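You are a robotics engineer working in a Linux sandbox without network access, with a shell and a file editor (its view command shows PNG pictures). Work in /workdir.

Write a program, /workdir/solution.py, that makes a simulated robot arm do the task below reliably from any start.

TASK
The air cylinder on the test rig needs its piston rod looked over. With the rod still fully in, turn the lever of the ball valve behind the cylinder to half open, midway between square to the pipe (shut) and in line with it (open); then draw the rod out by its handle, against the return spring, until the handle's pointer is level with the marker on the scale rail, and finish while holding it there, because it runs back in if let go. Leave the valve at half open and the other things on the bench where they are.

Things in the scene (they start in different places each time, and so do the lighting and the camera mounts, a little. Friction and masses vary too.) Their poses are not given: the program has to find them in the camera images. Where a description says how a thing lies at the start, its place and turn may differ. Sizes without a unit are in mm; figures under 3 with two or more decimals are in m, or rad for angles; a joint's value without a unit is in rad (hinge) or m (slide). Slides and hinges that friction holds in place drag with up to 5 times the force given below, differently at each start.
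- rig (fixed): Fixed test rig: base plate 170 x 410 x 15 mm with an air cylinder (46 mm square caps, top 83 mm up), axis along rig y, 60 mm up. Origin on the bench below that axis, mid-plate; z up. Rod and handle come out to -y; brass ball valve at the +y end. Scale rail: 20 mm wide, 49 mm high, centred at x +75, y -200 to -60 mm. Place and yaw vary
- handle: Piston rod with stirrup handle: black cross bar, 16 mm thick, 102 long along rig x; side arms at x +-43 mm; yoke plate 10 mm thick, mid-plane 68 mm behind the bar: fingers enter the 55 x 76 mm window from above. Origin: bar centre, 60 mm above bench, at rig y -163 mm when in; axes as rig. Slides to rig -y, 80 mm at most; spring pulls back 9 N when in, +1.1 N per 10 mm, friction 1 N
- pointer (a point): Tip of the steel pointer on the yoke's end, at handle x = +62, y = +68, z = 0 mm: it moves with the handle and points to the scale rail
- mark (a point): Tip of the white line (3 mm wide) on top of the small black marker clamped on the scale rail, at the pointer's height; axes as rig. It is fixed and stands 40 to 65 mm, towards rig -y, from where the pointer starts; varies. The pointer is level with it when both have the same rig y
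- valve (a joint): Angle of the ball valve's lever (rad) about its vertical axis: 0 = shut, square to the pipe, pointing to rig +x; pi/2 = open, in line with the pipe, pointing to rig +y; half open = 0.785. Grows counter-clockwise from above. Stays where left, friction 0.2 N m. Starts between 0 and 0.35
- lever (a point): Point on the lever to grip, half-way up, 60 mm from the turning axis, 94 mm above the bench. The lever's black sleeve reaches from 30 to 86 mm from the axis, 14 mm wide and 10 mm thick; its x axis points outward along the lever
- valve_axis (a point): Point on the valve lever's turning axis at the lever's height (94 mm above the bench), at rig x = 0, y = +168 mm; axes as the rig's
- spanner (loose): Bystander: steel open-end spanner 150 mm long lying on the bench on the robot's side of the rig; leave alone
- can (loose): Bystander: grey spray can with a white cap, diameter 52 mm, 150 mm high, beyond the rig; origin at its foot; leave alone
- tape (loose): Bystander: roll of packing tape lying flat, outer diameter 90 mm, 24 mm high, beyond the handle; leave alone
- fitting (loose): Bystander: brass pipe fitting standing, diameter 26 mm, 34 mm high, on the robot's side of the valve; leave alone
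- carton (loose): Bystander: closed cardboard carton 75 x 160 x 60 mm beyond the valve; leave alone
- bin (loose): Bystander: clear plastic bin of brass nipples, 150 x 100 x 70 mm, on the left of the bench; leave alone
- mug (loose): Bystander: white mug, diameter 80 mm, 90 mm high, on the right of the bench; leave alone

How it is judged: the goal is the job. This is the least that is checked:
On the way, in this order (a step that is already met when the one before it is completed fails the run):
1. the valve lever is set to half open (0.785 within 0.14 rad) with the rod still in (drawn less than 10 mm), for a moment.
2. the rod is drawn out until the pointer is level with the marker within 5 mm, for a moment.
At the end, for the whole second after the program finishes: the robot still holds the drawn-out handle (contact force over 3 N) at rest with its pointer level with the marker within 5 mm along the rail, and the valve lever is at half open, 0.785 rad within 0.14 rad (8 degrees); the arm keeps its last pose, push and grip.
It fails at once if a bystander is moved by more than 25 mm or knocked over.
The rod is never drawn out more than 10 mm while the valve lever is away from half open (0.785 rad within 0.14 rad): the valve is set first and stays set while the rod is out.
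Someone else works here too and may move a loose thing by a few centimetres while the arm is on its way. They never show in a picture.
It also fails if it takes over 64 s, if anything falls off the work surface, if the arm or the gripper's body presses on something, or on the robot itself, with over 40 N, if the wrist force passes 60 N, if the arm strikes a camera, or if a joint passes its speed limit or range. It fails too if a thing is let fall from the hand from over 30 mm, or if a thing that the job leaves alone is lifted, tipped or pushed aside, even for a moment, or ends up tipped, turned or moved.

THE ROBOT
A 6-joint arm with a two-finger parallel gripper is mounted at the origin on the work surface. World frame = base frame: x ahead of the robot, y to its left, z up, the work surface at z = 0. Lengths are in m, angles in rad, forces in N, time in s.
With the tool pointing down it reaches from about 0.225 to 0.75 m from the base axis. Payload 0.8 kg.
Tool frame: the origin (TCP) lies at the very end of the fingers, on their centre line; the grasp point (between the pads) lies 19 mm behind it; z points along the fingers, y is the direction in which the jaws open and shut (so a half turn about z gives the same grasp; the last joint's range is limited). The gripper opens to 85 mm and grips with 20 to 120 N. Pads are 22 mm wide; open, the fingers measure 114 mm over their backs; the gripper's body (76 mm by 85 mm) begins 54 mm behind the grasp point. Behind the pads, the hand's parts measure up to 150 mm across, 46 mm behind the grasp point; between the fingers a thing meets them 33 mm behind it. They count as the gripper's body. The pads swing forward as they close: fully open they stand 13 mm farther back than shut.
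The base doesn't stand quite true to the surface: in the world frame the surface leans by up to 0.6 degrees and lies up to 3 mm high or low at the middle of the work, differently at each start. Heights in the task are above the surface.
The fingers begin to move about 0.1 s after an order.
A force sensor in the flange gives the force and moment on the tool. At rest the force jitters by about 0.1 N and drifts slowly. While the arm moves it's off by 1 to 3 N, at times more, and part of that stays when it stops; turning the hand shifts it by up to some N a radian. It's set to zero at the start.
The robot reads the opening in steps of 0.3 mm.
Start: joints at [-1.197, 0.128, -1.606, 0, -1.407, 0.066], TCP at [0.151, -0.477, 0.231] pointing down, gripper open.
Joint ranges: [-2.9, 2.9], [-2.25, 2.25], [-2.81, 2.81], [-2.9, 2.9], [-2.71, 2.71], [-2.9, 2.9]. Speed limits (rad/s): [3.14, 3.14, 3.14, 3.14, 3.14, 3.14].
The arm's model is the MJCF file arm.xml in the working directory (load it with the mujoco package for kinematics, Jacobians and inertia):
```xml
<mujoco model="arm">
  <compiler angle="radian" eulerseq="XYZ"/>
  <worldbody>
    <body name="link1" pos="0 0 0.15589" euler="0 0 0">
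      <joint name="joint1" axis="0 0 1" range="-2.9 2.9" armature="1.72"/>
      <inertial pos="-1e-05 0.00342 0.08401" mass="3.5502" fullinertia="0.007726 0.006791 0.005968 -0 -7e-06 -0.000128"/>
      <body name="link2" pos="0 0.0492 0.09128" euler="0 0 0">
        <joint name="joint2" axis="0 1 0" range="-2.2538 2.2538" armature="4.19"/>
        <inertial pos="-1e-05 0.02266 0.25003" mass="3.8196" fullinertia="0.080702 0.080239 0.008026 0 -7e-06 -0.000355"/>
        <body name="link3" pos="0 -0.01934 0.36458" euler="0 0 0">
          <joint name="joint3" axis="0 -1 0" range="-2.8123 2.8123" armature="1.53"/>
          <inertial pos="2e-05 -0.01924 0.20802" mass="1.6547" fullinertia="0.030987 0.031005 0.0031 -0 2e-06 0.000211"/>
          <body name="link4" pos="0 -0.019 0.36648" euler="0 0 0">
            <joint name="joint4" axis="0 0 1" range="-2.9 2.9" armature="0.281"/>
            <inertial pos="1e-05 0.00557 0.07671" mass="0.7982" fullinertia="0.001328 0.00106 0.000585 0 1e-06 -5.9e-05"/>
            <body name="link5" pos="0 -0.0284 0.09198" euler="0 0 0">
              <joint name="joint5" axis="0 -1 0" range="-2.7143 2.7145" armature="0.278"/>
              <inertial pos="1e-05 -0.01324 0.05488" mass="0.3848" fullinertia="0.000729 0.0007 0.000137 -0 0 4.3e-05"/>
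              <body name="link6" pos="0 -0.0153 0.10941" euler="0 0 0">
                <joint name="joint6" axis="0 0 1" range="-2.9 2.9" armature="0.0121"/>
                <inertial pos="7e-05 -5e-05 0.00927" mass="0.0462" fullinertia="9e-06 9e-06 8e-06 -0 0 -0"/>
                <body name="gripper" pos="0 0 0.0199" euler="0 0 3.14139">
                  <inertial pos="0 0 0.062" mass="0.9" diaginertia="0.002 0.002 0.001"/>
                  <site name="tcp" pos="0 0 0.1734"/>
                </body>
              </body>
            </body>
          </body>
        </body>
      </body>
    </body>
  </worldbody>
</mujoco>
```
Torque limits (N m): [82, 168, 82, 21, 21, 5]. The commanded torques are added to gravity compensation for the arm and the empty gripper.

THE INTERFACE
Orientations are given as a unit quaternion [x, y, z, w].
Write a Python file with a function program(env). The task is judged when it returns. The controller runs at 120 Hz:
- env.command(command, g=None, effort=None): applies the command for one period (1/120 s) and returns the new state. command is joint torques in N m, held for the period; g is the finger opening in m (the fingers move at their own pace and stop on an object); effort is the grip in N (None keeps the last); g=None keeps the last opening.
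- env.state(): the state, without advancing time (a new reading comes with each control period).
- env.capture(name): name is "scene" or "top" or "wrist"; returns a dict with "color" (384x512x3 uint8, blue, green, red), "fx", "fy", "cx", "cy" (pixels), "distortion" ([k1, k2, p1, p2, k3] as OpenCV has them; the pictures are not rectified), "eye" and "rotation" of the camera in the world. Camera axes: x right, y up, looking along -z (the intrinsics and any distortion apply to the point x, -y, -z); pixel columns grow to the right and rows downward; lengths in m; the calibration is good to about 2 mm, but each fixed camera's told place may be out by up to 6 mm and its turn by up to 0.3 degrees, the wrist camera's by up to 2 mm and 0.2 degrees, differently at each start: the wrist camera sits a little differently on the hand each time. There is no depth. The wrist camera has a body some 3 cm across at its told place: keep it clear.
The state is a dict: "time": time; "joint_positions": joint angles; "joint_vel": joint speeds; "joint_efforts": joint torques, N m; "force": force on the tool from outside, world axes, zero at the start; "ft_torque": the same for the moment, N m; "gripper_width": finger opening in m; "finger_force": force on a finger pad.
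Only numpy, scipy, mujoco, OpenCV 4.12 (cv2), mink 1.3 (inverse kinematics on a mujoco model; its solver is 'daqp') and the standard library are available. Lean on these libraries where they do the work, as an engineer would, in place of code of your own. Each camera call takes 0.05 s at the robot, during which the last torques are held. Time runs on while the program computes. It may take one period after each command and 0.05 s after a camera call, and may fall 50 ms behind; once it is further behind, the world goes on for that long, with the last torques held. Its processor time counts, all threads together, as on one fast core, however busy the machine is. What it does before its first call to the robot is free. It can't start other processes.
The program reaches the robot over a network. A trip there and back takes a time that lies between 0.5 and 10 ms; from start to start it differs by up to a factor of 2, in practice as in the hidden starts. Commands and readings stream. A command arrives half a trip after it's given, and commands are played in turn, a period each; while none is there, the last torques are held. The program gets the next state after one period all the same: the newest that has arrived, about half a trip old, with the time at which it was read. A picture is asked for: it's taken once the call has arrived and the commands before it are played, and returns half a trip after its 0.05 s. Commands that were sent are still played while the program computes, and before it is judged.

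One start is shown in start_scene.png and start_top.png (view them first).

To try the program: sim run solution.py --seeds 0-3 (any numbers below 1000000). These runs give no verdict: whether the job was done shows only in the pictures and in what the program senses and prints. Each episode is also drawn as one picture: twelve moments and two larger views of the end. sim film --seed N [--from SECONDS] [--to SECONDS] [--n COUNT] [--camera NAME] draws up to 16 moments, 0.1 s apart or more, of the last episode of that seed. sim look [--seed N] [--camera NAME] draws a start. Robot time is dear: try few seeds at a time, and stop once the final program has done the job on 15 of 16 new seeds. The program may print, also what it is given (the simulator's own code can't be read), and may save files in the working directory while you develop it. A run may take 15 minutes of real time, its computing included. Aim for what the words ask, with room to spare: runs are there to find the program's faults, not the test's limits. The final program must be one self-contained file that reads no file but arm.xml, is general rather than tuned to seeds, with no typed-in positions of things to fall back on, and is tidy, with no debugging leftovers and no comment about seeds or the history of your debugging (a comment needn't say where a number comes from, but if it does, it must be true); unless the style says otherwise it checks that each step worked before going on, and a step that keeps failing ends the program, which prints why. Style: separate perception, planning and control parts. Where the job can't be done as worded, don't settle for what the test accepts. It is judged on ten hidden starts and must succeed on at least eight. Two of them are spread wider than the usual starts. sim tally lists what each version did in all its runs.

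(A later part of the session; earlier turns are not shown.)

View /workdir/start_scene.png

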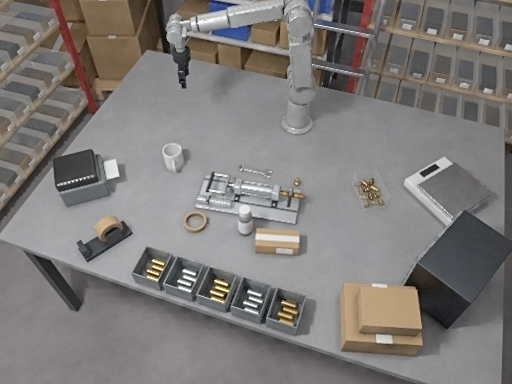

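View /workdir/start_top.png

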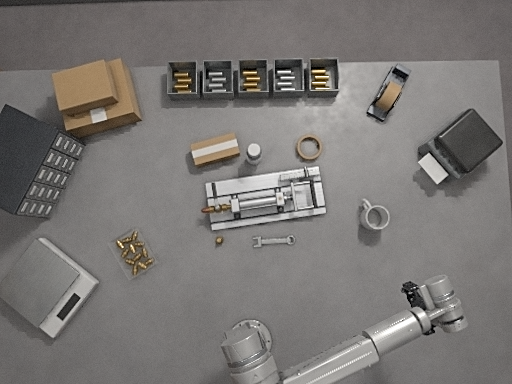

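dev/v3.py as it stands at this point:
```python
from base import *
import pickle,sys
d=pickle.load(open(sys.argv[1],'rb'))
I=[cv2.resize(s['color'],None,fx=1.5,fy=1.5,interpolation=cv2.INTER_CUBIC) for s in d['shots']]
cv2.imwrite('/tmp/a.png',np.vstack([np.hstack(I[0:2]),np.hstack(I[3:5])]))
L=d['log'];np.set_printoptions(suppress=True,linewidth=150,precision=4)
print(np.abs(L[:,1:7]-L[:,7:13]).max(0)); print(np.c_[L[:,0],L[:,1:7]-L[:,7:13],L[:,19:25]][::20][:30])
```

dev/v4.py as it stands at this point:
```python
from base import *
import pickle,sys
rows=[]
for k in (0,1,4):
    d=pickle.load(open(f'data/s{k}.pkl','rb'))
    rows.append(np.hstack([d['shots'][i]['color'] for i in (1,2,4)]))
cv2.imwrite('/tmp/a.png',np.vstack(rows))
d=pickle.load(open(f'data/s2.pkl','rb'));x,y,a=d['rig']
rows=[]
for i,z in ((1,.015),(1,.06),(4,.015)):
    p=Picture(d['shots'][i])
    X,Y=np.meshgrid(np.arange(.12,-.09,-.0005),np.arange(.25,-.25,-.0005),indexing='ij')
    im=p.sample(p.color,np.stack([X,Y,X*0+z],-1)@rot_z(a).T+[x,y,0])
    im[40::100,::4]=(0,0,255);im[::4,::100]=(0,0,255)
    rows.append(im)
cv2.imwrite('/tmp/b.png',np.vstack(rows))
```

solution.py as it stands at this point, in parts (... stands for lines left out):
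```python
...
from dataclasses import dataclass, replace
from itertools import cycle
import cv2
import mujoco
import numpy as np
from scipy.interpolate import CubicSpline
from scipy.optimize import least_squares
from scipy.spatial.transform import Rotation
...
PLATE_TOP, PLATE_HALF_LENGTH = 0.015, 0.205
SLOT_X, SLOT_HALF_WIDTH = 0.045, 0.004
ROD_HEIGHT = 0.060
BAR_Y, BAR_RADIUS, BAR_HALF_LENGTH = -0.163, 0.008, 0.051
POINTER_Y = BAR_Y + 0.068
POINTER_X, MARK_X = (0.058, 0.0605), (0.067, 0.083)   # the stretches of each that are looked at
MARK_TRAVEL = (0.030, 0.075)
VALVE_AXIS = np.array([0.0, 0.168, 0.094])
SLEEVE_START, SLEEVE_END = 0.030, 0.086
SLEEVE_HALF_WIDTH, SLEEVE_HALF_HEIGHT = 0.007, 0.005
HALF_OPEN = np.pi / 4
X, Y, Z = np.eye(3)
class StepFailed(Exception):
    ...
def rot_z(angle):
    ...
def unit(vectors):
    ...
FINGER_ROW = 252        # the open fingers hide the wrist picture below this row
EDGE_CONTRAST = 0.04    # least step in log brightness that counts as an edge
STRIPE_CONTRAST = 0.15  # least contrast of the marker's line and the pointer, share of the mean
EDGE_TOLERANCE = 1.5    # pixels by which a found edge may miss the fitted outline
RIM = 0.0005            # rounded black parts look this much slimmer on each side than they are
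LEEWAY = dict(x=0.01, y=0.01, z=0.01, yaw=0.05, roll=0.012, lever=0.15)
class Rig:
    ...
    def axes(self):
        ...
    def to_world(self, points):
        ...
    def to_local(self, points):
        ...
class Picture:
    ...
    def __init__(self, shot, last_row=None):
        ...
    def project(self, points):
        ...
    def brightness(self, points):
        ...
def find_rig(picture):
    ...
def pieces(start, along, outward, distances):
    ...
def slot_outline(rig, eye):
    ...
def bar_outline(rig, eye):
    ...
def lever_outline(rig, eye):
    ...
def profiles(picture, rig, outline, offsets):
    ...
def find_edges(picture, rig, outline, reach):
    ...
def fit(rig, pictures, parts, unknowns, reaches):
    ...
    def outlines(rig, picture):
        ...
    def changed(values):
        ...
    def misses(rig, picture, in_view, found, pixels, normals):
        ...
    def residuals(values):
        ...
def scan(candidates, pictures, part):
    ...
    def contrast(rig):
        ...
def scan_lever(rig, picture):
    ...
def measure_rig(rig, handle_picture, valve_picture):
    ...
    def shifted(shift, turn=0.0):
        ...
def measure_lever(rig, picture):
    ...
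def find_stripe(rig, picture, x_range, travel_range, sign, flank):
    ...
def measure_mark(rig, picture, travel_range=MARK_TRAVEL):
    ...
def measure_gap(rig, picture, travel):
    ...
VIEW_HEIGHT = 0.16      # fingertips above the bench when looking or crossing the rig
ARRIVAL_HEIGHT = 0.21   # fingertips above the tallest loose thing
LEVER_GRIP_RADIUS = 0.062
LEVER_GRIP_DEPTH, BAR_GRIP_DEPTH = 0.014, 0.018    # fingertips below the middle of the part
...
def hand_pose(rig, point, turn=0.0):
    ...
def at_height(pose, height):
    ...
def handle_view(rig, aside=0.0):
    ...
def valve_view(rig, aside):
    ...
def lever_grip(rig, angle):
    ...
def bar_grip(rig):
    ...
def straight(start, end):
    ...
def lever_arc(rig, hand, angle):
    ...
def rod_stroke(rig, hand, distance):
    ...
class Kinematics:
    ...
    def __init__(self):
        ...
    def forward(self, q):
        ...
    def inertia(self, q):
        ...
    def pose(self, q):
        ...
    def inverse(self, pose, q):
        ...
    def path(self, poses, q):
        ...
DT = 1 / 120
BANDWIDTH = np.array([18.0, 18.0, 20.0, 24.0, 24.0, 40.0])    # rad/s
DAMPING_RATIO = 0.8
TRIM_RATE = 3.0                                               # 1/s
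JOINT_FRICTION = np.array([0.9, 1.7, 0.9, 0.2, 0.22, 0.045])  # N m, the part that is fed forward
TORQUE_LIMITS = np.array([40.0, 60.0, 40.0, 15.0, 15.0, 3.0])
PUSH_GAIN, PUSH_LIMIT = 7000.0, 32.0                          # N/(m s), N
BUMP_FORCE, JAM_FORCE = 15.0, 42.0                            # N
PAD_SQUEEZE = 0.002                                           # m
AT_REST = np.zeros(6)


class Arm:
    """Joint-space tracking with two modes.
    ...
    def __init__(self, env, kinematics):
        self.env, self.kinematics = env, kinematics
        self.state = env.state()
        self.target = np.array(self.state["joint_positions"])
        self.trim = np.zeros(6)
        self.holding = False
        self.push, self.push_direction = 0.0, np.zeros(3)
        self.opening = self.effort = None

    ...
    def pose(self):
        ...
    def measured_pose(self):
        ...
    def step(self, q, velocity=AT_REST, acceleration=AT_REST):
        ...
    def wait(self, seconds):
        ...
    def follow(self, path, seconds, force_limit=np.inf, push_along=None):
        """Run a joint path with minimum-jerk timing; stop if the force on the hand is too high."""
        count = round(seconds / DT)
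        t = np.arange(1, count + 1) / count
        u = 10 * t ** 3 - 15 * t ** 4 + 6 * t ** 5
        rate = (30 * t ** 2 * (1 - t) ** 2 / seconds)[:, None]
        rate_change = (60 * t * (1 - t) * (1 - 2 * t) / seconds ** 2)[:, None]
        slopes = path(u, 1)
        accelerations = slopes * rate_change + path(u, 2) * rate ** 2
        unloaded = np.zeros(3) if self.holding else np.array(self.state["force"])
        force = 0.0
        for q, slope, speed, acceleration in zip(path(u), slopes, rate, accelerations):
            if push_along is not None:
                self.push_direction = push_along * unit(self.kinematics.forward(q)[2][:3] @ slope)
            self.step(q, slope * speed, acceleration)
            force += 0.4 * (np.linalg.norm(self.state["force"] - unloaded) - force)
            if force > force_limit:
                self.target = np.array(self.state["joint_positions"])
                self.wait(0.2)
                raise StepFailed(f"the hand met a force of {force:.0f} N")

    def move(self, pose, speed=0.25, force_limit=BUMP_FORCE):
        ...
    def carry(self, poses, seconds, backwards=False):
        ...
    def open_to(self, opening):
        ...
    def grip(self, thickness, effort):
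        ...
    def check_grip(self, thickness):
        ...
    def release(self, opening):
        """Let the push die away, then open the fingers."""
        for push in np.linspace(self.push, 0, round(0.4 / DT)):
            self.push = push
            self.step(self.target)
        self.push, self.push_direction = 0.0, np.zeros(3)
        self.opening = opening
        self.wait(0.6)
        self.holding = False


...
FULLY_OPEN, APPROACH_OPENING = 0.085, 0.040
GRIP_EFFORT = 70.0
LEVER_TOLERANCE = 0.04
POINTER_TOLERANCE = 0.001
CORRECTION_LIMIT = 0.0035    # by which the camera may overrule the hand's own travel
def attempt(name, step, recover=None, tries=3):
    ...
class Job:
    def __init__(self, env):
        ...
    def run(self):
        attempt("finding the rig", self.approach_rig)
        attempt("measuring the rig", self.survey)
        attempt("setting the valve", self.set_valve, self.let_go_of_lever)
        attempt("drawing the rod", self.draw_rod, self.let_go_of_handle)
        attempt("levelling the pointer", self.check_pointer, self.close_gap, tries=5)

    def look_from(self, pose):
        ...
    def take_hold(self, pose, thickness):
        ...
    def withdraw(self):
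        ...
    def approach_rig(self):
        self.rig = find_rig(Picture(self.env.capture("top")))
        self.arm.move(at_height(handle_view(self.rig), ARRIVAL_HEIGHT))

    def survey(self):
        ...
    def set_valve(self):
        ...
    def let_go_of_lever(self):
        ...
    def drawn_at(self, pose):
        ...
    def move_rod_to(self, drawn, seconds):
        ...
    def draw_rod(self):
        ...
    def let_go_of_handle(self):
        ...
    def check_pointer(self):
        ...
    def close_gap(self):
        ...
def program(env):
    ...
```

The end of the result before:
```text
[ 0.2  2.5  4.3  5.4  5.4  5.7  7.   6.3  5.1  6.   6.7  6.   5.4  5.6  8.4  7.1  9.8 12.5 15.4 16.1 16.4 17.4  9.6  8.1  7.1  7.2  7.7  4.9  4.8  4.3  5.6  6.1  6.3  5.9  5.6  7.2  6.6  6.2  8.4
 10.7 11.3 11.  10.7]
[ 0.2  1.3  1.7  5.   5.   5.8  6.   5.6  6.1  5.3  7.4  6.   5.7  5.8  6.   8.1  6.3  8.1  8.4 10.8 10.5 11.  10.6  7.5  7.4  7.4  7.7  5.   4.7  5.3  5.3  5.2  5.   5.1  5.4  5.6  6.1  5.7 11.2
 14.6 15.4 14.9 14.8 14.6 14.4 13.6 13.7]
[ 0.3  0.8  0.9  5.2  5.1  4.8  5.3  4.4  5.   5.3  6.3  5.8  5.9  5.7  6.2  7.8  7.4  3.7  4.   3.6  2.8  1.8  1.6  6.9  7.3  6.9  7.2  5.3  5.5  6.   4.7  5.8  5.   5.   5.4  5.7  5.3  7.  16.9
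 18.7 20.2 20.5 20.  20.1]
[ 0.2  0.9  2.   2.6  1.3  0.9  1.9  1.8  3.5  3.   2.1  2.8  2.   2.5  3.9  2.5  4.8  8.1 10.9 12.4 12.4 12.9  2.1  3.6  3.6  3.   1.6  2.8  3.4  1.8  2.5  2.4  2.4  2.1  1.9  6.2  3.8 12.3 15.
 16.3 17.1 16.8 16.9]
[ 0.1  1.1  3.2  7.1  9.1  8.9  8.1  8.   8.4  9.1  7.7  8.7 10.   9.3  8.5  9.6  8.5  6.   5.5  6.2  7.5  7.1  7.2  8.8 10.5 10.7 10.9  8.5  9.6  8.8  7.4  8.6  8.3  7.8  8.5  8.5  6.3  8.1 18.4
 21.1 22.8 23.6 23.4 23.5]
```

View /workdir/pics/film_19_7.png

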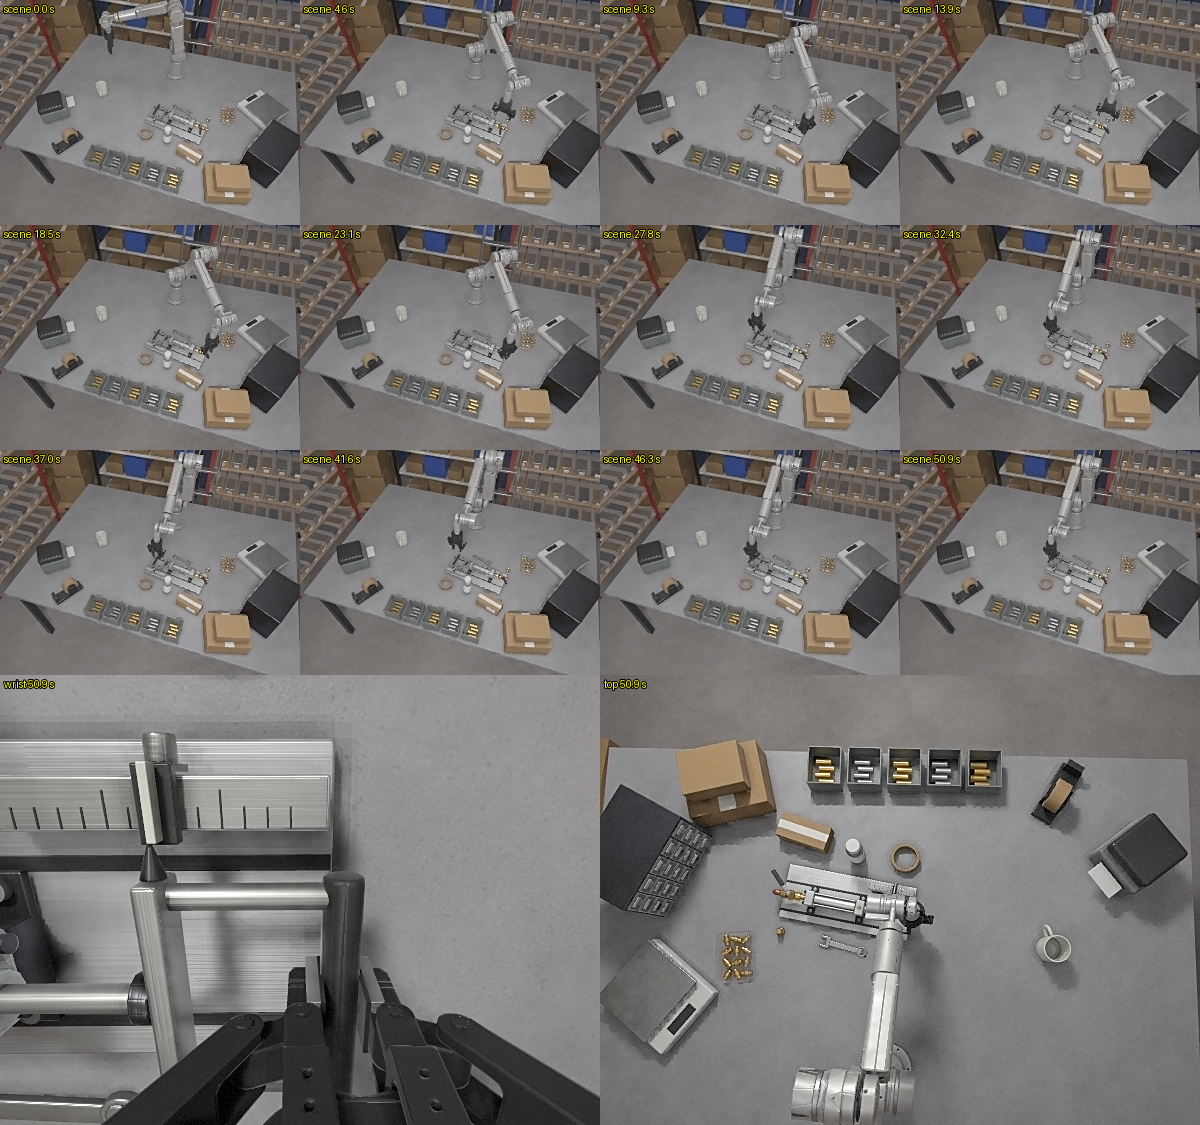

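```bash
cd /workdir; python - <<'E'
s=open('solution.py').read()
s=s.replace('''        self.holding = False
        self.push, self''','''        self.holding = False
        self.force_zero = np.zeros(3)
        self.push, self''',1)
s=s.replace('''        unloaded = np.zeros(3) if self.holding else np.array(self.state["force"])
''','''        if not self.holding:
            self.force_zero = np.array(self.state["force"])
''').replace('self.state["force"] - unloaded','self.state["force"] - self.force_zero')
s=s.replace("JAM_FORCE = 15.0, 42.0","JAM_FORCE = 15.0, 38.0")
s=s.replace('''        attempt("finding the rig", self.approach_rig)
''','''        self.rig = attempt("finding the rig", lambda: find_rig(Picture(self.env.capture("top"))))
        attempt("moving to the rig", self.approach_rig)
''')
s=s.replace('''        self.rig = find_rig(Picture(self.env.capture("top")))
        self.arm.move(at_height(handle_view(self.rig), ARRIVAL_HEIGHT))
''','''        """The wide turn of the hand shifts the force reading, so this move has the high limit."""
        self.arm.move(at_height(handle_view(self.rig), ARRIVAL_HEIGHT), force_limit=JAM_FORCE)
''')
open('solution.py','w').write(s)
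E
awk 'length>100' solution.py; sed -n '/^# -* control/,$p' solution.py; sim run solution.py --seeds 2000-2007
```

```text
# ------------------------------------------------------------------- control

DT = 1 / 120
BANDWIDTH = np.array([18.0, 18.0, 20.0, 24.0, 24.0, 40.0])    # rad/s
DAMPING_RATIO = 0.8
TRIM_RATE = 3.0                                               # 1/s
JOINT_FRICTION = np.array([0.9, 1.7, 0.9, 0.2, 0.22, 0.045])  # N m, the part that is fed forward
TORQUE_LIMITS = np.array([40.0, 60.0, 40.0, 15.0, 15.0, 3.0])
PUSH_GAIN, PUSH_LIMIT = 7000.0, 32.0                          # N/(m s), N
BUMP_FORCE, JAM_FORCE = 15.0, 38.0                            # N
PAD_SQUEEZE = 0.002                                           # m
AT_REST = np.zeros(6)


class Arm:
    """Joint-space tracking with two modes.

    In free air an integral trim removes all error. While the hand holds something the trim fades,
    so that the arm yields like a spring to the rig's guides, and an integral push acts only in the
    direction in which the held part can move.
    """

    def __init__(self, env, kinematics):
        self.env, self.kinematics = env, kinematics
        self.state = env.state()
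        self.target = np.array(self.state["joint_positions"])
        self.trim = np.zeros(6)
        self.holding = False
        self.force_zero = np.zeros(3)
        self.push, self.push_direction = 0.0, np.zeros(3)
        self.opening = self.effort = None

    @property
    def pose(self):
        """The hand pose being commanded."""
        return self.kinematics.pose(self.target)

    @property
    def measured_pose(self):
        return self.kinematics.pose(self.state["joint_positions"])

    def step(self, q, velocity=AT_REST, acceleration=AT_REST):
        measured = self.state["joint_positions"]
        inertia = self.kinematics.inertia(measured)
        spring = inertia @ (BANDWIDTH ** 2 * (q - measured))
        damper = inertia @ (2 * DAMPING_RATIO * BANDWIDTH * (velocity - self.state["joint_vel"]))
        torque = (inertia @ acceleration + spring + damper + self.trim
                  + JOINT_FRICTION * np.tanh(velocity / 0.01))
        if self.holding:
            jacobian = self.kinematics.forward(measured)[2][:3]
            lag = self.push_direction @ jacobian @ (q - measured)
            self.push = np.clip(self.push + PUSH_GAIN * lag * DT, -PUSH_LIMIT, PUSH_LIMIT)
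            torque += jacobian.T @ (self.push * self.push_direction)
            self.trim *= 1 - TRIM_RATE * DT
        else:
            self.trim += TRIM_RATE * spring * DT
        self.target = q
        self.state = self.env.command(np.clip(torque, -TORQUE_LIMITS, TORQUE_LIMITS),
                                      self.opening, self.effort)

    def wait(self, seconds):
        for _ in range(round(seconds / DT)):
            self.step(self.target)

    def follow(self, path, seconds, force_limit=np.inf, push_along=None):
        """Run a joint path with minimum-jerk timing; stop if the force on the hand is too high."""
        count = round(seconds / DT)
        t = np.arange(1, count + 1) / count
        u = 10 * t ** 3 - 15 * t ** 4 + 6 * t ** 5
        rate = (30 * t ** 2 * (1 - t) ** 2 / seconds)[:, None]
        rate_change = (60 * t * (1 - t) * (1 - 2 * t) / seconds ** 2)[:, None]
        slopes = path(u, 1)
        accelerations = slopes * rate_change + path(u, 2) * rate ** 2
        if not self.holding:
            self.force_zero = np.array(self.state["force"])
        force = 0.0
        for q, slope, speed, acceleration in zip(path(u), slopes, rate, accelerations):
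            if push_along is not None:
                self.push_direction = push_along * unit(self.kinematics.forward(q)[2][:3] @ slope)
            self.step(q, slope * speed, acceleration)
            force += 0.4 * (np.linalg.norm(self.state["force"] - self.force_zero) - force)
            if force > force_limit:
                self.target = np.array(self.state["joint_positions"])
                self.wait(0.2)
                raise StepFailed(f"the hand met a force of {force:.0f} N")

    def move(self, pose, speed=0.25, force_limit=BUMP_FORCE):
        """Move the empty hand straight to a pose at the given mean speed."""
        start = self.pose
        seconds = max(0.6, np.linalg.norm(pose[:3] - start[:3]) / speed, abs(pose[3] - start[3]))
        self.follow(self.kinematics.path(straight(start, pose), self.target), seconds, force_limit)
        self.wait(0.25)

    def carry(self, poses, seconds, backwards=False):
        """Move the held part through the poses; backwards if that is against the push's sense."""
        self.follow(self.kinematics.path(poses, self.target), seconds, JAM_FORCE,
                    -1 if backwards else 1)
        self.wait(0.7)

    def open_to(self, opening):
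        self.opening = opening

    def grip(self, thickness, effort):
        """Close on a part of the given thickness and settle where the fingers centre the hand."""
        self.holding = True
        self.opening, self.effort = 0.0, effort
        self.wait(0.8)
        centred = self.kinematics.inverse(np.r_[self.measured_pose[:3], self.pose[3]], self.target)
        self.follow(CubicSpline([0, 1], [self.target, centred]), 0.3, JAM_FORCE)
        self.check_grip(thickness)

    def check_grip(self, thickness):
        width, force = self.state["gripper_width"], self.state["finger_force"]
        if abs(width - (thickness - PAD_SQUEEZE)) > 0.004 or force < 5:
            raise StepFailed(f"the fingers hold {width * 1000:.1f} mm with {force:.0f} N, "
                             f"not the {thickness * 1000:.0f} mm part")

    def release(self, opening):
        """Let the push die away, then open the fingers."""
        for push in np.linspace(self.push, 0, round(0.4 / DT)):
            self.push = push
            self.step(self.target)
        self.push, self.push_direction = 0.0, np.zeros(3)
        self.opening = opening
        self.wait(0.6)
        self.holding = False


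# ----------------------------------------------------------------------- job

FULLY_OPEN, APPROACH_OPENING = 0.085, 0.040
GRIP_EFFORT = 70.0
LEVER_TOLERANCE = 0.04
POINTER_TOLERANCE = 0.001
CORRECTION_LIMIT = 0.0035    # by which the camera may overrule the hand's own travel


def attempt(name, step, recover=None, tries=3):
    """Run a step until it works, recovering before each new try."""
    for number in range(tries):
        try:
            if number and recover:
                recover()
            return step()
        except StepFailed as failure:
            reason = failure
            print(f"{name}: {reason}")
    raise StepFailed(f"{name} failed {tries} times, last because {reason}")


class Job:
    def __init__(self, env):
        self.env = env
        self.arm = Arm(env, Kinematics())
        self.rig = None
        self.travel = None      # rod travel that brings the pointer to the marker
        self.gap = None         # how far the pointer was last seen short of the marker
        self.rod_in = None      # the hand's pose on the handle with the rod in
        self.survey_asides = cycle((0.0, -0.025, 0.025))

    def run(self):
        self.rig = attempt("finding the rig", lambda: find_rig(Picture(self.env.capture("top"))))
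        attempt("moving to the rig", self.approach_rig)
        attempt("measuring the rig", self.survey)
        attempt("setting the valve", self.set_valve, self.let_go_of_lever)
        attempt("drawing the rod", self.draw_rod, self.let_go_of_handle)
        attempt("levelling the pointer", self.check_pointer, self.close_gap, tries=5)

    def look_from(self, pose):
        self.arm.open_to(FULLY_OPEN)
        self.arm.move(pose)
        return Picture(self.env.capture("wrist"), FINGER_ROW)

    def take_hold(self, pose, thickness):
        self.arm.open_to(APPROACH_OPENING)
        self.arm.move(at_height(pose, VIEW_HEIGHT))
        self.arm.move(pose, speed=0.08)
        self.arm.grip(thickness, GRIP_EFFORT)

    def withdraw(self):
        self.arm.release(APPROACH_OPENING)
        self.arm.move(at_height(self.arm.pose, VIEW_HEIGHT), force_limit=JAM_FORCE)

    def approach_rig(self):
        """The wide turn of the hand shifts the force reading, so this move has the high limit."""
        self.arm.move(at_height(handle_view(self.rig), ARRIVAL_HEIGHT), force_limit=JAM_FORCE)

    def survey(self):
        """Measure rig, lever and marker, from slightly different places each time."""
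        aside = next(self.survey_asides)
        handle_picture = self.look_from(handle_view(self.rig, aside))
        valve_picture = self.look_from(valve_view(self.rig, aside))
        self.rig = measure_rig(self.rig, handle_picture, valve_picture)
        self.travel = measure_mark(self.rig, handle_picture)
        print(f"lever at {self.rig.lever:.3f} rad, marker {self.travel * 1000:.1f} mm out")

    def set_valve(self):
        turn = HALF_OPEN - self.rig.lever
        if abs(turn) > LEVER_TOLERANCE:
            self.take_hold(lever_grip(self.rig, self.rig.lever), 2 * SLEEVE_HALF_WIDTH)
            self.arm.carry(lever_arc(self.rig, self.arm.pose, HALF_OPEN), 1.0 + 2.0 * abs(turn))
            self.arm.check_grip(2 * SLEEVE_HALF_WIDTH)
            self.let_go_of_lever()
        if abs(self.rig.lever - HALF_OPEN) > LEVER_TOLERANCE:
            raise StepFailed(f"the lever stands at {self.rig.lever:.3f} rad")
        print(f"lever set to {self.rig.lever:.3f} rad")

    def let_go_of_lever(self):
        """Withdraw and see where the lever stands, from another side if the view is poor."""
        self.withdraw()
        views = (valve_view(self.rig, aside) for aside in (0.02, 0.07, -0.04))
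        self.rig = attempt("reading the lever",
                           lambda: measure_lever(self.rig, self.look_from(next(views))))

    def drawn_at(self, pose):
        """How far a hand at this pose has drawn the rod."""
        return (self.rod_in - pose)[:3] @ self.rig.axes[:, 1]

    def move_rod_to(self, drawn, seconds):
        distance = drawn - self.drawn_at(self.arm.pose)
        self.arm.carry(rod_stroke(self.rig, self.arm.pose, distance), seconds, distance < 0)

    def draw_rod(self):
        self.take_hold(bar_grip(self.rig), 2 * BAR_RADIUS)
        self.rod_in = self.arm.pose
        self.move_rod_to(self.travel, 2.5)
        self.arm.check_grip(2 * BAR_RADIUS)

    def let_go_of_handle(self):
        """Ease the rod back in, withdraw, and check the rig and the valve afresh."""
        if self.rod_in is not None:
            self.move_rod_to(0.0, 2.0)
            self.rod_in = None
        self.withdraw()
        self.survey()
        self.set_valve()

    def check_pointer(self):
        self.gap = None
        self.arm.check_grip(2 * BAR_RADIUS)
        self.gap = measure_gap(self.rig, Picture(self.env.capture("wrist")), self.travel)
        self.arm.wait(0.1)
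        report = f"the pointer is {abs(self.gap) * 1000:.1f} mm from the marker"
        if abs(self.gap) > POINTER_TOLERANCE:
            raise StepFailed(report)
        print(f"holding the handle; {report}")

    def close_gap(self):
        if self.gap is None:
            self.arm.wait(0.2)
            return
        drawn, self.gap = self.drawn_at(self.arm.measured_pose) + self.gap, None
        if abs(drawn - self.travel) > CORRECTION_LIMIT:
            raise StepFailed("the camera and the hand disagree on where the pointer is")
        self.move_rod_to(drawn, 1.0)


def program(env):
    try:
        Job(env).run()
    except StepFailed as failure:
        print(f"Stopped: {failure}")
seed 2000: ran (22.61 s, 0.15 s of it while the program computed)
  peaks (forces smoothed over 0.04 s; joint_speed as a share of its limit): {'wrist_N': 16.33, 'joint_speed': 0.57}
  printed:
    lever at 0.145 rad, marker 58.1 mm out
    lever set to 0.780 rad
    holding the handle; the pointer is 0.5 mm from the marker
seed 2001: ran (24.77 s, 0.15 s of it while the program computed)
  peaks (forces smoothed over 0.04 s; joint_speed as a share of its limit): {'wrist_N': 16.15, 'joint_speed': 0.56}
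  printed:
    lever at 0.271 rad, marker 56.5 mm out
    lever set to 0.788 rad
    levelling the pointer: the pointer is 1.8 mm from the marker
    holding the handle; the pointer is 0.0 mm from the marker
seed 2002: ran (24.92 s, 0.14 s of it while the program computed)
  peaks (forces smoothed over 0.04 s; joint_speed as a share of its limit): {'wrist_N': 16.77, 'joint_speed': 0.59}
  printed:
    lever at 0.069 rad, marker 61.0 mm out
    lever set to 0.772 rad
    levelling the pointer: the pointer is 1.6 mm from the marker
    holding the handle; the pointer is 0.0 mm from the marker
seed 2003: ran (25.07 s, 0.15 s of it while the program computed)
  peaks (forces smoothed over 0.04 s; joint_speed as a share of its limit): {'wrist_N': 16.78, 'joint_speed': 0.56}
  printed:
    lever at 0.088 rad, marker 61.5 mm out
    lever set to 0.800 rad
    levelling the pointer: the pointer is 1.6 mm from the marker
    holding the handle; the pointer is 0.1 mm from the marker
seed 2004: ran (22.61 s, 0.15 s of it while the program computed)
  peaks (forces smoothed over 0.04 s; joint_speed as a share of its limit): {'wrist_N': 17.14, 'joint_speed': 0.57}
  printed:
    lever at 0.198 rad, marker 63.6 mm out
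    lever set to 0.773 rad
    holding the handle; the pointer is 0.8 mm from the marker
seed 2005: ran (22.92 s, 0.14 s of it while the program computed)
  peaks (forces smoothed over 0.04 s; joint_speed as a share of its limit): {'wrist_N': 15.5, 'joint_speed': 0.56}
  printed:
    lever at 0.246 rad, marker 50.5 mm out
    lever set to 0.777 rad
    holding the handle; the pointer is 0.4 mm from the marker
seed 2006: ran (25.25 s, 0.12 s of it while the program computed)
  peaks (forces smoothed over 0.04 s; joint_speed as a share of its limit): {'wrist_N': 14.49, 'joint_speed': 0.6}
  printed:
    lever at 0.144 rad, marker 40.8 mm out
    lever set to 0.784 rad
    levelling the pointer: the pointer is 1.0 mm from the marker
    holding the handle; the pointer is 0.1 mm from the marker
seed 2007: ran (22.96 s, 0.12 s of it while the program computed)
  peaks (forces smoothed over 0.04 s; joint_speed as a share of its limit): {'wrist_N': 15.5, 'joint_speed': 0.57}
  printed:
    lever at 0.044 rad, marker 49.9 mm out
    lever set to 0.785 rad
    holding the handle; the pointer is 0.3 mm from the marker
seed 2000 drawn, picture: /workdir/pics/film_27_2000.png
seed 2001 drawn, picture: /workdir/pics/film_27_2001.png
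seed 2002 drawn, picture: /workdir/pics/film_27_2002.png
seed 2003 drawn, picture: /workdir/pics/film_27_2003.png
seed 2004 drawn, picture: /workdir/pics/film_27_2004.png
seed 2005 drawn, picture: /workdir/pics/film_27_2005.png
seed 2006 drawn, picture: /workdir/pics/film_27_2006.png
seed 2007 drawn, picture: /workdir/pics/film_27_2007.png
8 run
```

```bash
cd /workdir; cat > dev/sheet.py <<'E'
import cv2,glob,sys,numpy as np
T=[]
for s in sys.argv[1:]:
    im=cv2.imread(sorted(glob.glob(f'pics/film_*_{s}.png'))[-1])
    a=cv2.resize(im[740:900,80:240],(300,300),interpolation=cv2.INTER_CUBIC)
    b=cv2.resize(im[780:1005,740:1080],(453,300),interpolation=cv2.INTER_CUBIC)
    cv2.putText(a,s,(5,20),0,.7,(0,0,255),2);T.append(np.hstack([a,b]))
cv2.imwrite('/tmp/a.png',np.vstack([np.hstack(T[i:i+2]) for i in range(0,len(T),2)]))
E
python dev/sheet.py $(seq 2000 2007)
```

View /tmp/a.png

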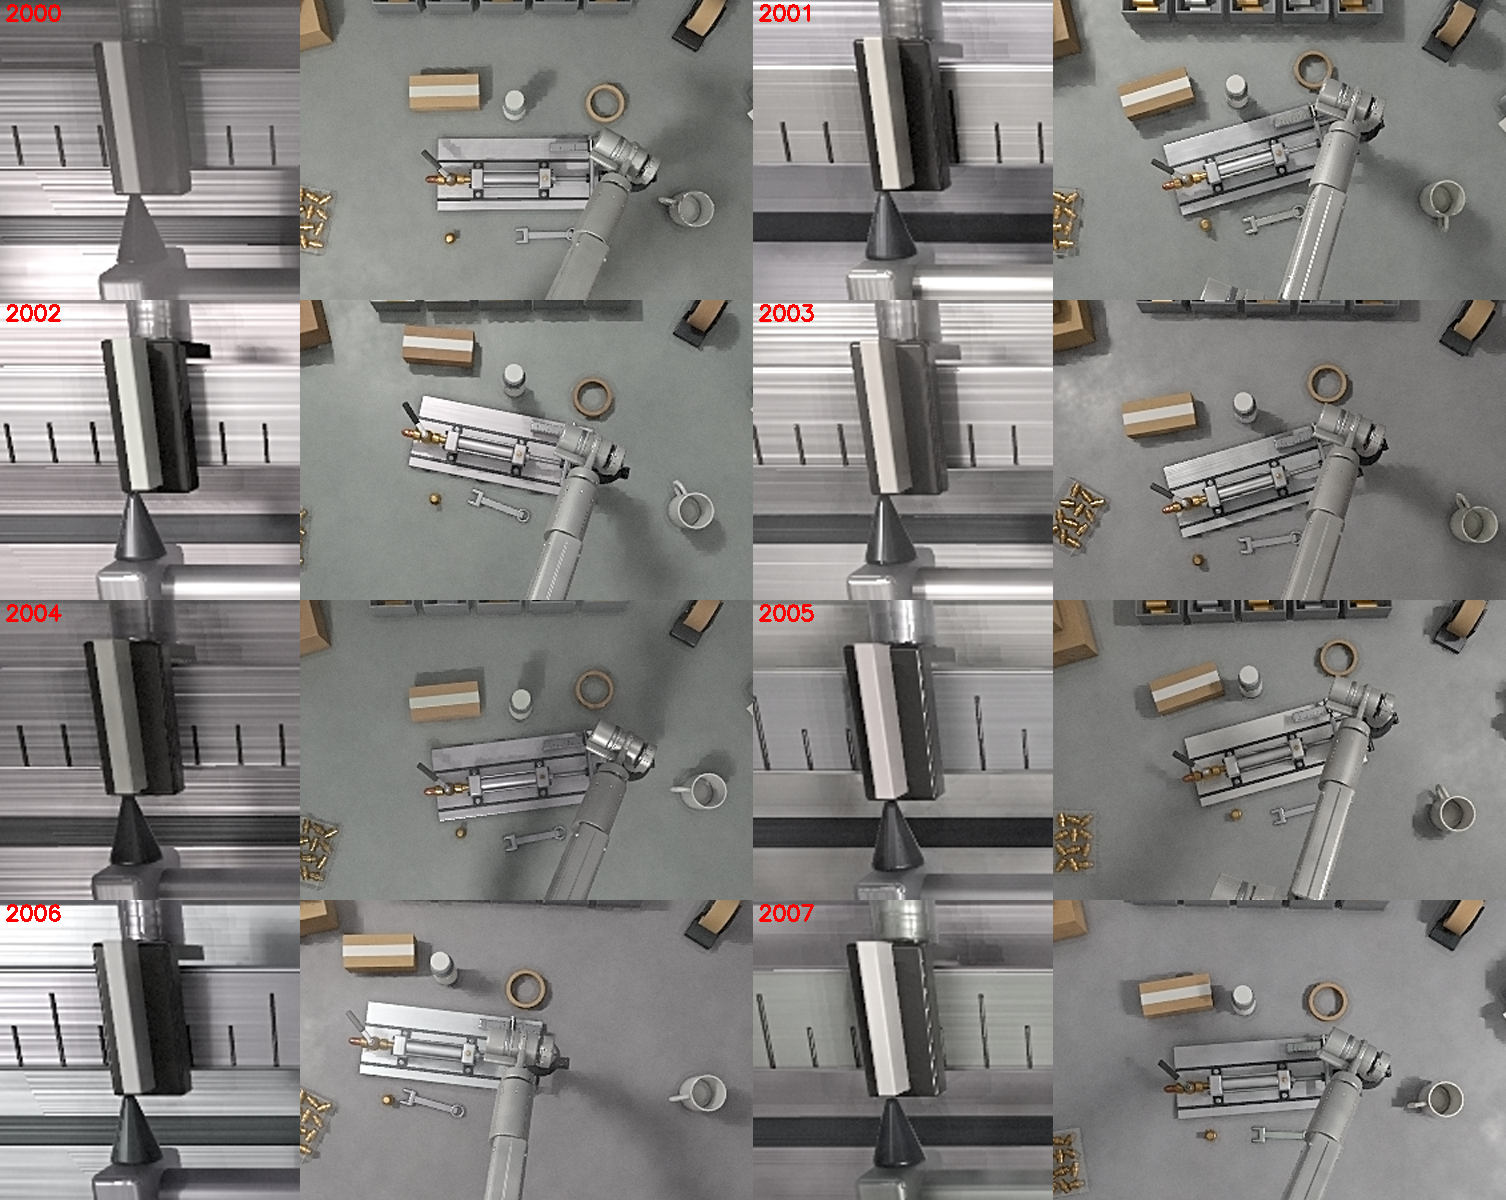

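```bash
cd /workdir; sim run solution.py --seeds 2008-2015 | grep -v 'drawn\|printed'; python dev/sheet.py $(seq 2008 2015)
for s in $(seq 2000 2015); do p=$(sim look --seed $s --camera top | awk '{print $2}'); cp $p looks/$s.png; done
python - <<'E'
import cv2,glob,numpy as np
T=[]
for s in range(2000,2016):
    e=cv2.resize(cv2.imread(sorted(glob.glob(f'pics/film_*_{s}.png'))[-1],0)[675:1125,600:1200],(512,384),interpolation=cv2.INTER_AREA)
    b=cv2.imread(f'looks/{s}.png',0)
    im=cv2.resize(np.dstack([e,e,b])[90:290,90:420],None,fx=1.2,fy=1.2);cv2.putText(im,str(s),(5,20),0,.6,(0,255,255),2);T.append(im)
cv2.imwrite('/tmp/b.png',np.vstack([np.hstack(T[i:i+4]) for i in range(0,16,4)]))
E
```

View /tmp/a.png

View /tmp/b.png

```text
seed 2008: ran (22.83 s, 0.14 s of it while the program computed)
  peaks (forces smoothed over 0.04 s; joint_speed as a share of its limit): {'wrist_N': 15.17, 'joint_speed': 0.59}
    lever at 0.328 rad, marker 45.5 mm out
    lever set to 0.791 rad
    holding the handle; the pointer is 0.5 mm from the marker
seed 2009: ran (24.97 s, 0.14 s of it while the program computed)
  peaks (forces smoothed over 0.04 s; joint_speed as a share of its limit): {'wrist_N': 18.44, 'joint_speed': 0.58}
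    lever at 0.102 rad, marker 60.6 mm out
    lever set to 0.785 rad
    levelling the pointer: the pointer is 2.6 mm from the marker
    holding the handle; the pointer is 0.3 mm from the marker
seed 2010: ran (22.55 s, 0.14 s of it while the program computed)
  peaks (forces smoothed over 0.04 s; joint_speed as a share of its limit): {'wrist_N': 15.76, 'joint_speed': 0.59}
    lever at 0.308 rad, marker 52.4 mm out
    lever set to 0.790 rad
    holding the handle; the pointer is 0.7 mm from the marker
seed 2011: ran (22.44 s, 0.15 s of it while the program computed)
  peaks (forces smoothed over 0.04 s; joint_speed as a share of its limit): {'wrist_N': 16.07, 'joint_speed': 0.58}
    lever at 0.318 rad, marker 55.3 mm out
    lever set to 0.767 rad
    holding the handle; the pointer is 0.8 mm from the marker
seed 2012: ran (24.27 s, 0.07 s of it while the program computed)
  peaks (forces smoothed over 0.04 s; joint_speed as a share of its limit): {'wrist_N': 14.89, 'joint_speed': 0.58}
    lever at 0.149 rad, marker 45.1 mm out
    lever set to 0.781 rad
    levelling the pointer: the pointer is 1.5 mm from the marker
    holding the handle; the pointer is 0.1 mm from the marker
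seed 2013: ran (22.82 s, 0.12 s of it while the program computed)
  peaks (forces smoothed over 0.04 s; joint_speed as a share of its limit): {'wrist_N': 15.58, 'joint_speed': 0.57}
    lever at 0.335 rad, marker 51.1 mm out
    lever set to 0.766 rad
    holding the handle; the pointer is 0.8 mm from the marker
seed 2014: ran (24.88 s, 0.13 s of it while the program computed)
  peaks (forces smoothed over 0.04 s; joint_speed as a share of its limit): {'wrist_N': 14.45, 'joint_speed': 0.58}
    lever at 0.267 rad, marker 40.2 mm out
    lever set to 0.784 rad
    levelling the pointer: the pointer is 1.7 mm from the marker
    holding the handle; the pointer is 0.2 mm from the marker
seed 2015: ran (24.64 s, 0.14 s of it while the program computed)
  peaks (forces smoothed over 0.04 s; joint_speed as a share of its limit): {'wrist_N': 17.01, 'joint_speed': 0.57}
    lever at 0.306 rad, marker 61.9 mm out
    lever set to 0.779 rad
    levelling the pointer: the pointer is 1.1 mm from the marker
    holding the handle; the pointer is 0.2 mm from the marker
8 run
```

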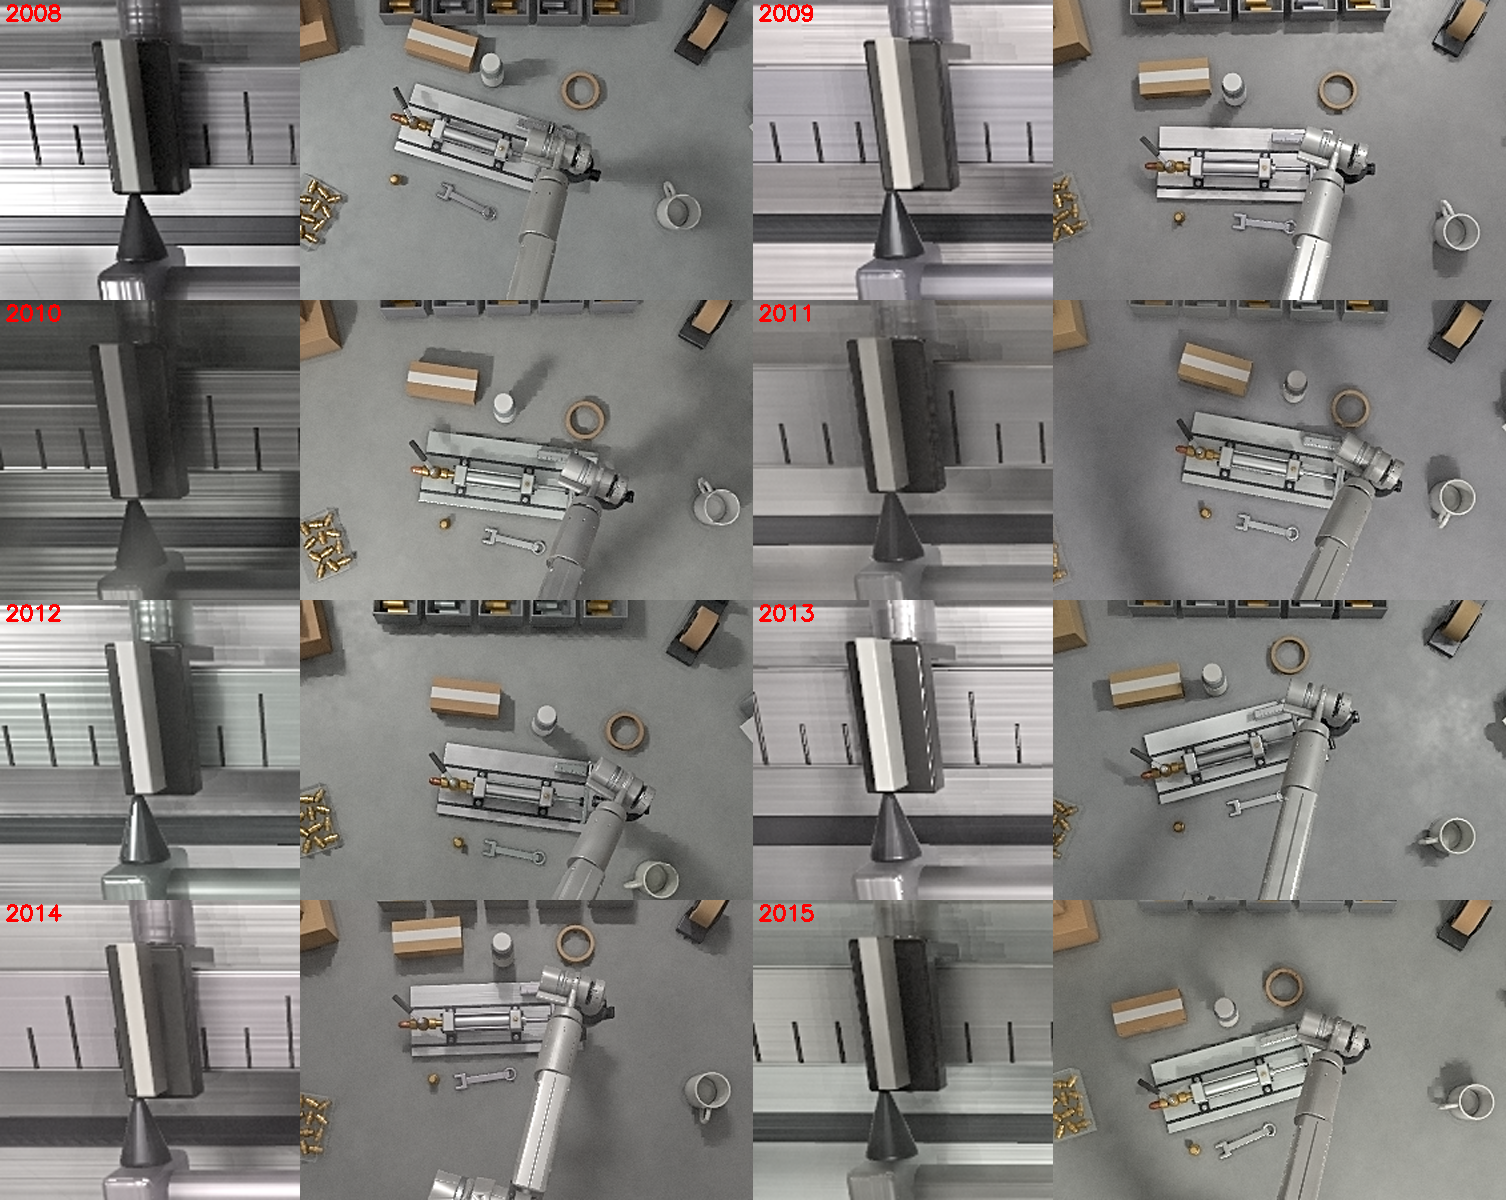

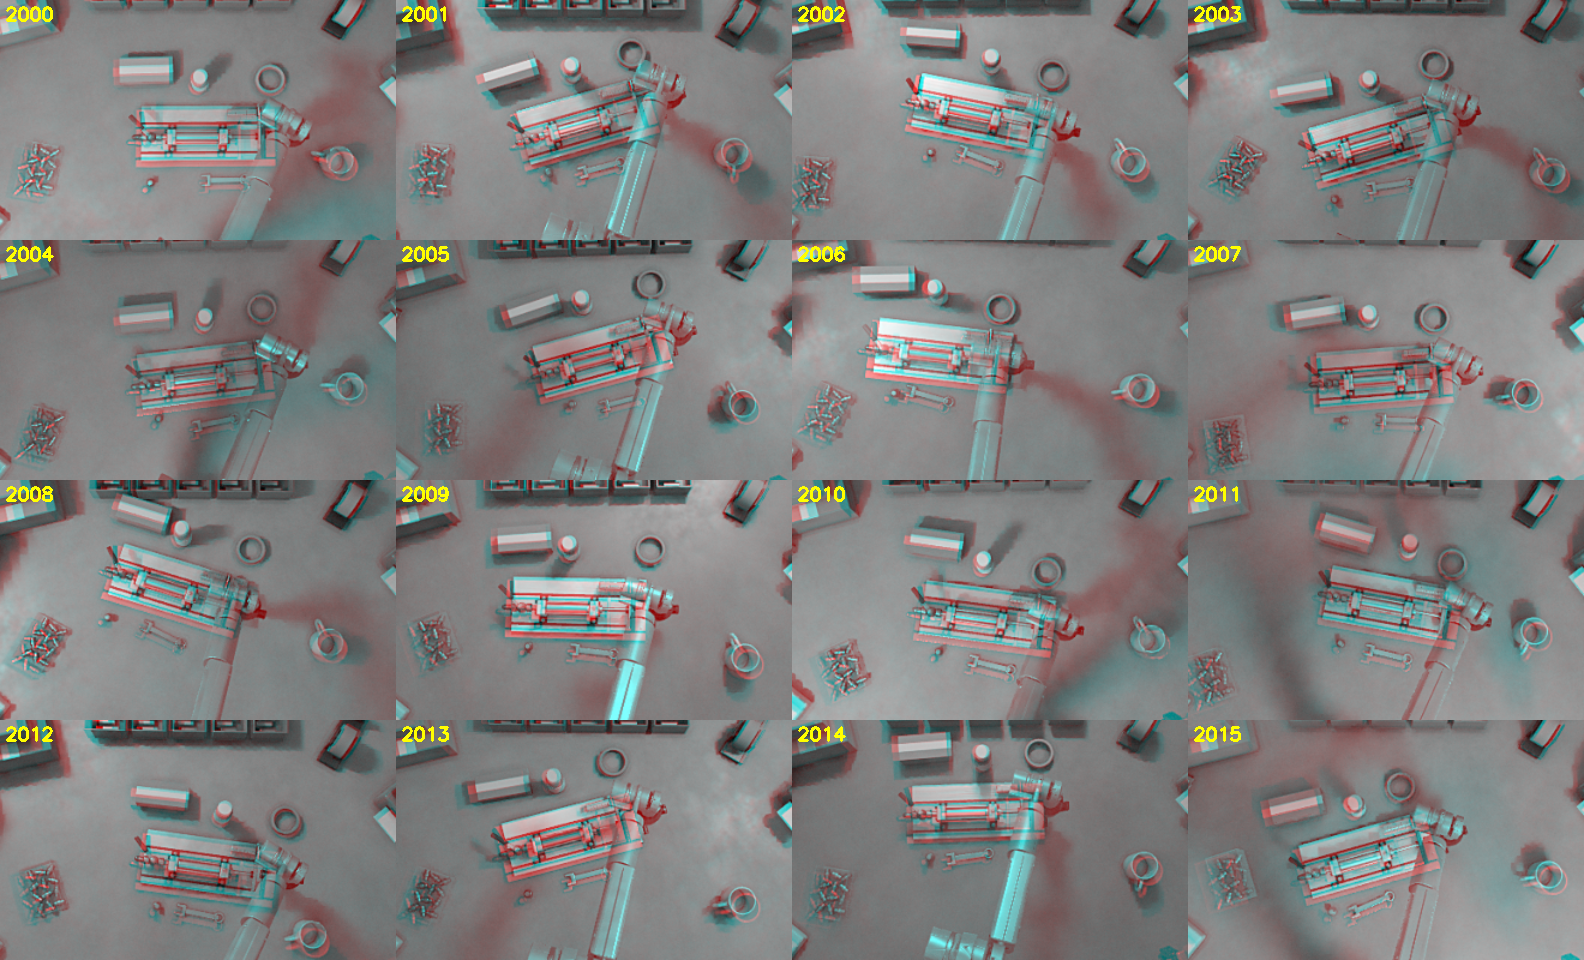

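```bash
cd /workdir; python - <<'E'
import cv2,glob,numpy as np
T=[];sift=cv2.SIFT_create()
for s in range(2000,2016):
    e=cv2.imread(sorted(glob.glob(f'pics/film_*_{s}.png'))[-1],0)[675:1125,600:1200]
    b=cv2.imread(f'looks/{s}.png',0)
    (k1,d1),(k2,d2)=sift.detectAndCompute(b,None),sift.detectAndCompute(e,None)
    m=[a for a,c in cv2.BFMatcher().knnMatch(d1,d2,k=2) if a.distance<.7*c.distance]
    H,_=cv2.findHomography(np.float32([k1[a.queryIdx].pt for a in m]),np.float32([k2[a.trainIdx].pt for a in m]),cv2.RANSAC,2)
    b=cv2.warpPerspective(b,H,(600,450))
    im=np.dstack([e,e,b])[105:340,105:495].copy();cv2.putText(im,str(s),(5,20),0,.6,(0,255,255),2);T.append(im)
cv2.imwrite('/tmp/b.png',np.vstack([np.hstack(T[i:i+4]) for i in range(0,16,4)]))
E
sim tally solution.py; sim film --seed 2009 --from 23.5 --to 25 --n 4 --camera wrist; rm -rf __pycache__
```

View /tmp/b.png

```text
version 1, dev/grab.py: 6 runs, on seeds 0-5; peak wrist force 0 N, highest fall 0 mm, largest shift of a thing to be left alone 0 mm
version 2, dev/survey.py: 1 runs, on seeds 2; peak wrist force 0 N, highest fall 0 mm, largest shift of a thing to be left alone 0 mm
version 3, dev/survey.py: 4 runs, on seeds 0-2,4; peak wrist force 1 N, highest fall 0 mm, largest shift of a thing to be left alone 0 mm
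version 4, dev/rec.py: 2 runs, on seeds 1-2; peak wrist force 18 N, highest fall 0 mm, largest shift of a thing to be left alone 0 mm
version 5, dev/rec.py: 5 runs, on seeds 1,101,104-105,116; peak wrist force 17 N, highest fall 0 mm, largest shift of a thing to be left alone 0 mm
version 6, dev/faulty.py: 1 runs, on seeds 7; peak wrist force 14 N, highest fall 0 mm, largest shift of a thing to be left alone 0 mm
version 7, solution.py as it stands: 16 runs, on seeds 2000-2015; peak wrist force 18 N, highest fall 0 mm, largest shift of a thing to be left alone 0 mm
picture: /workdir/pics/part_0_2009.png
```

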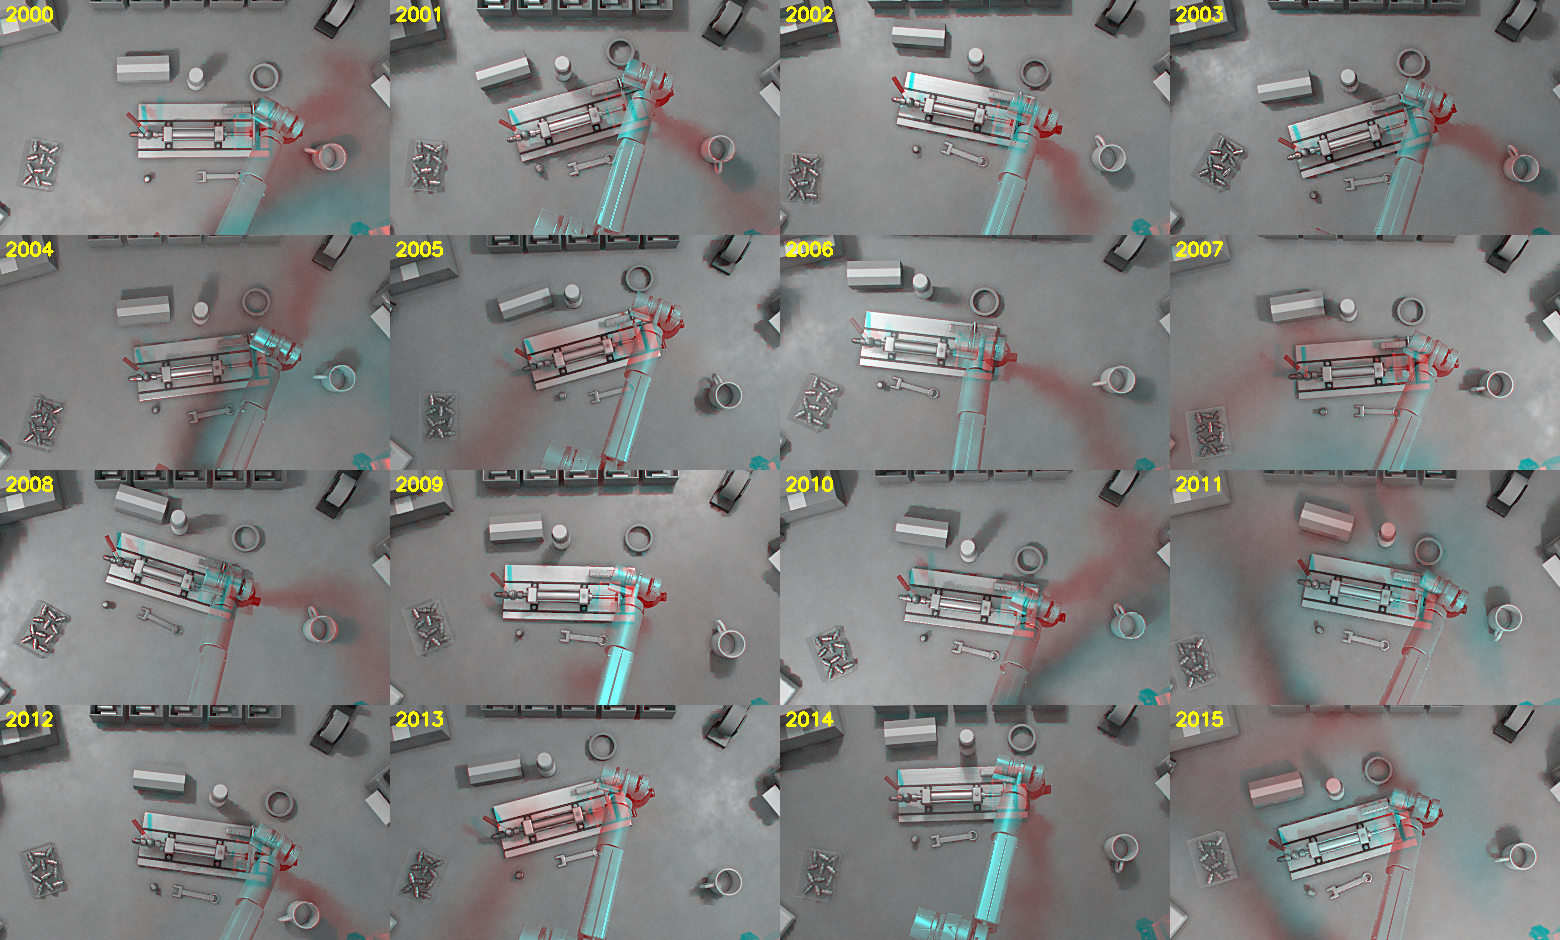

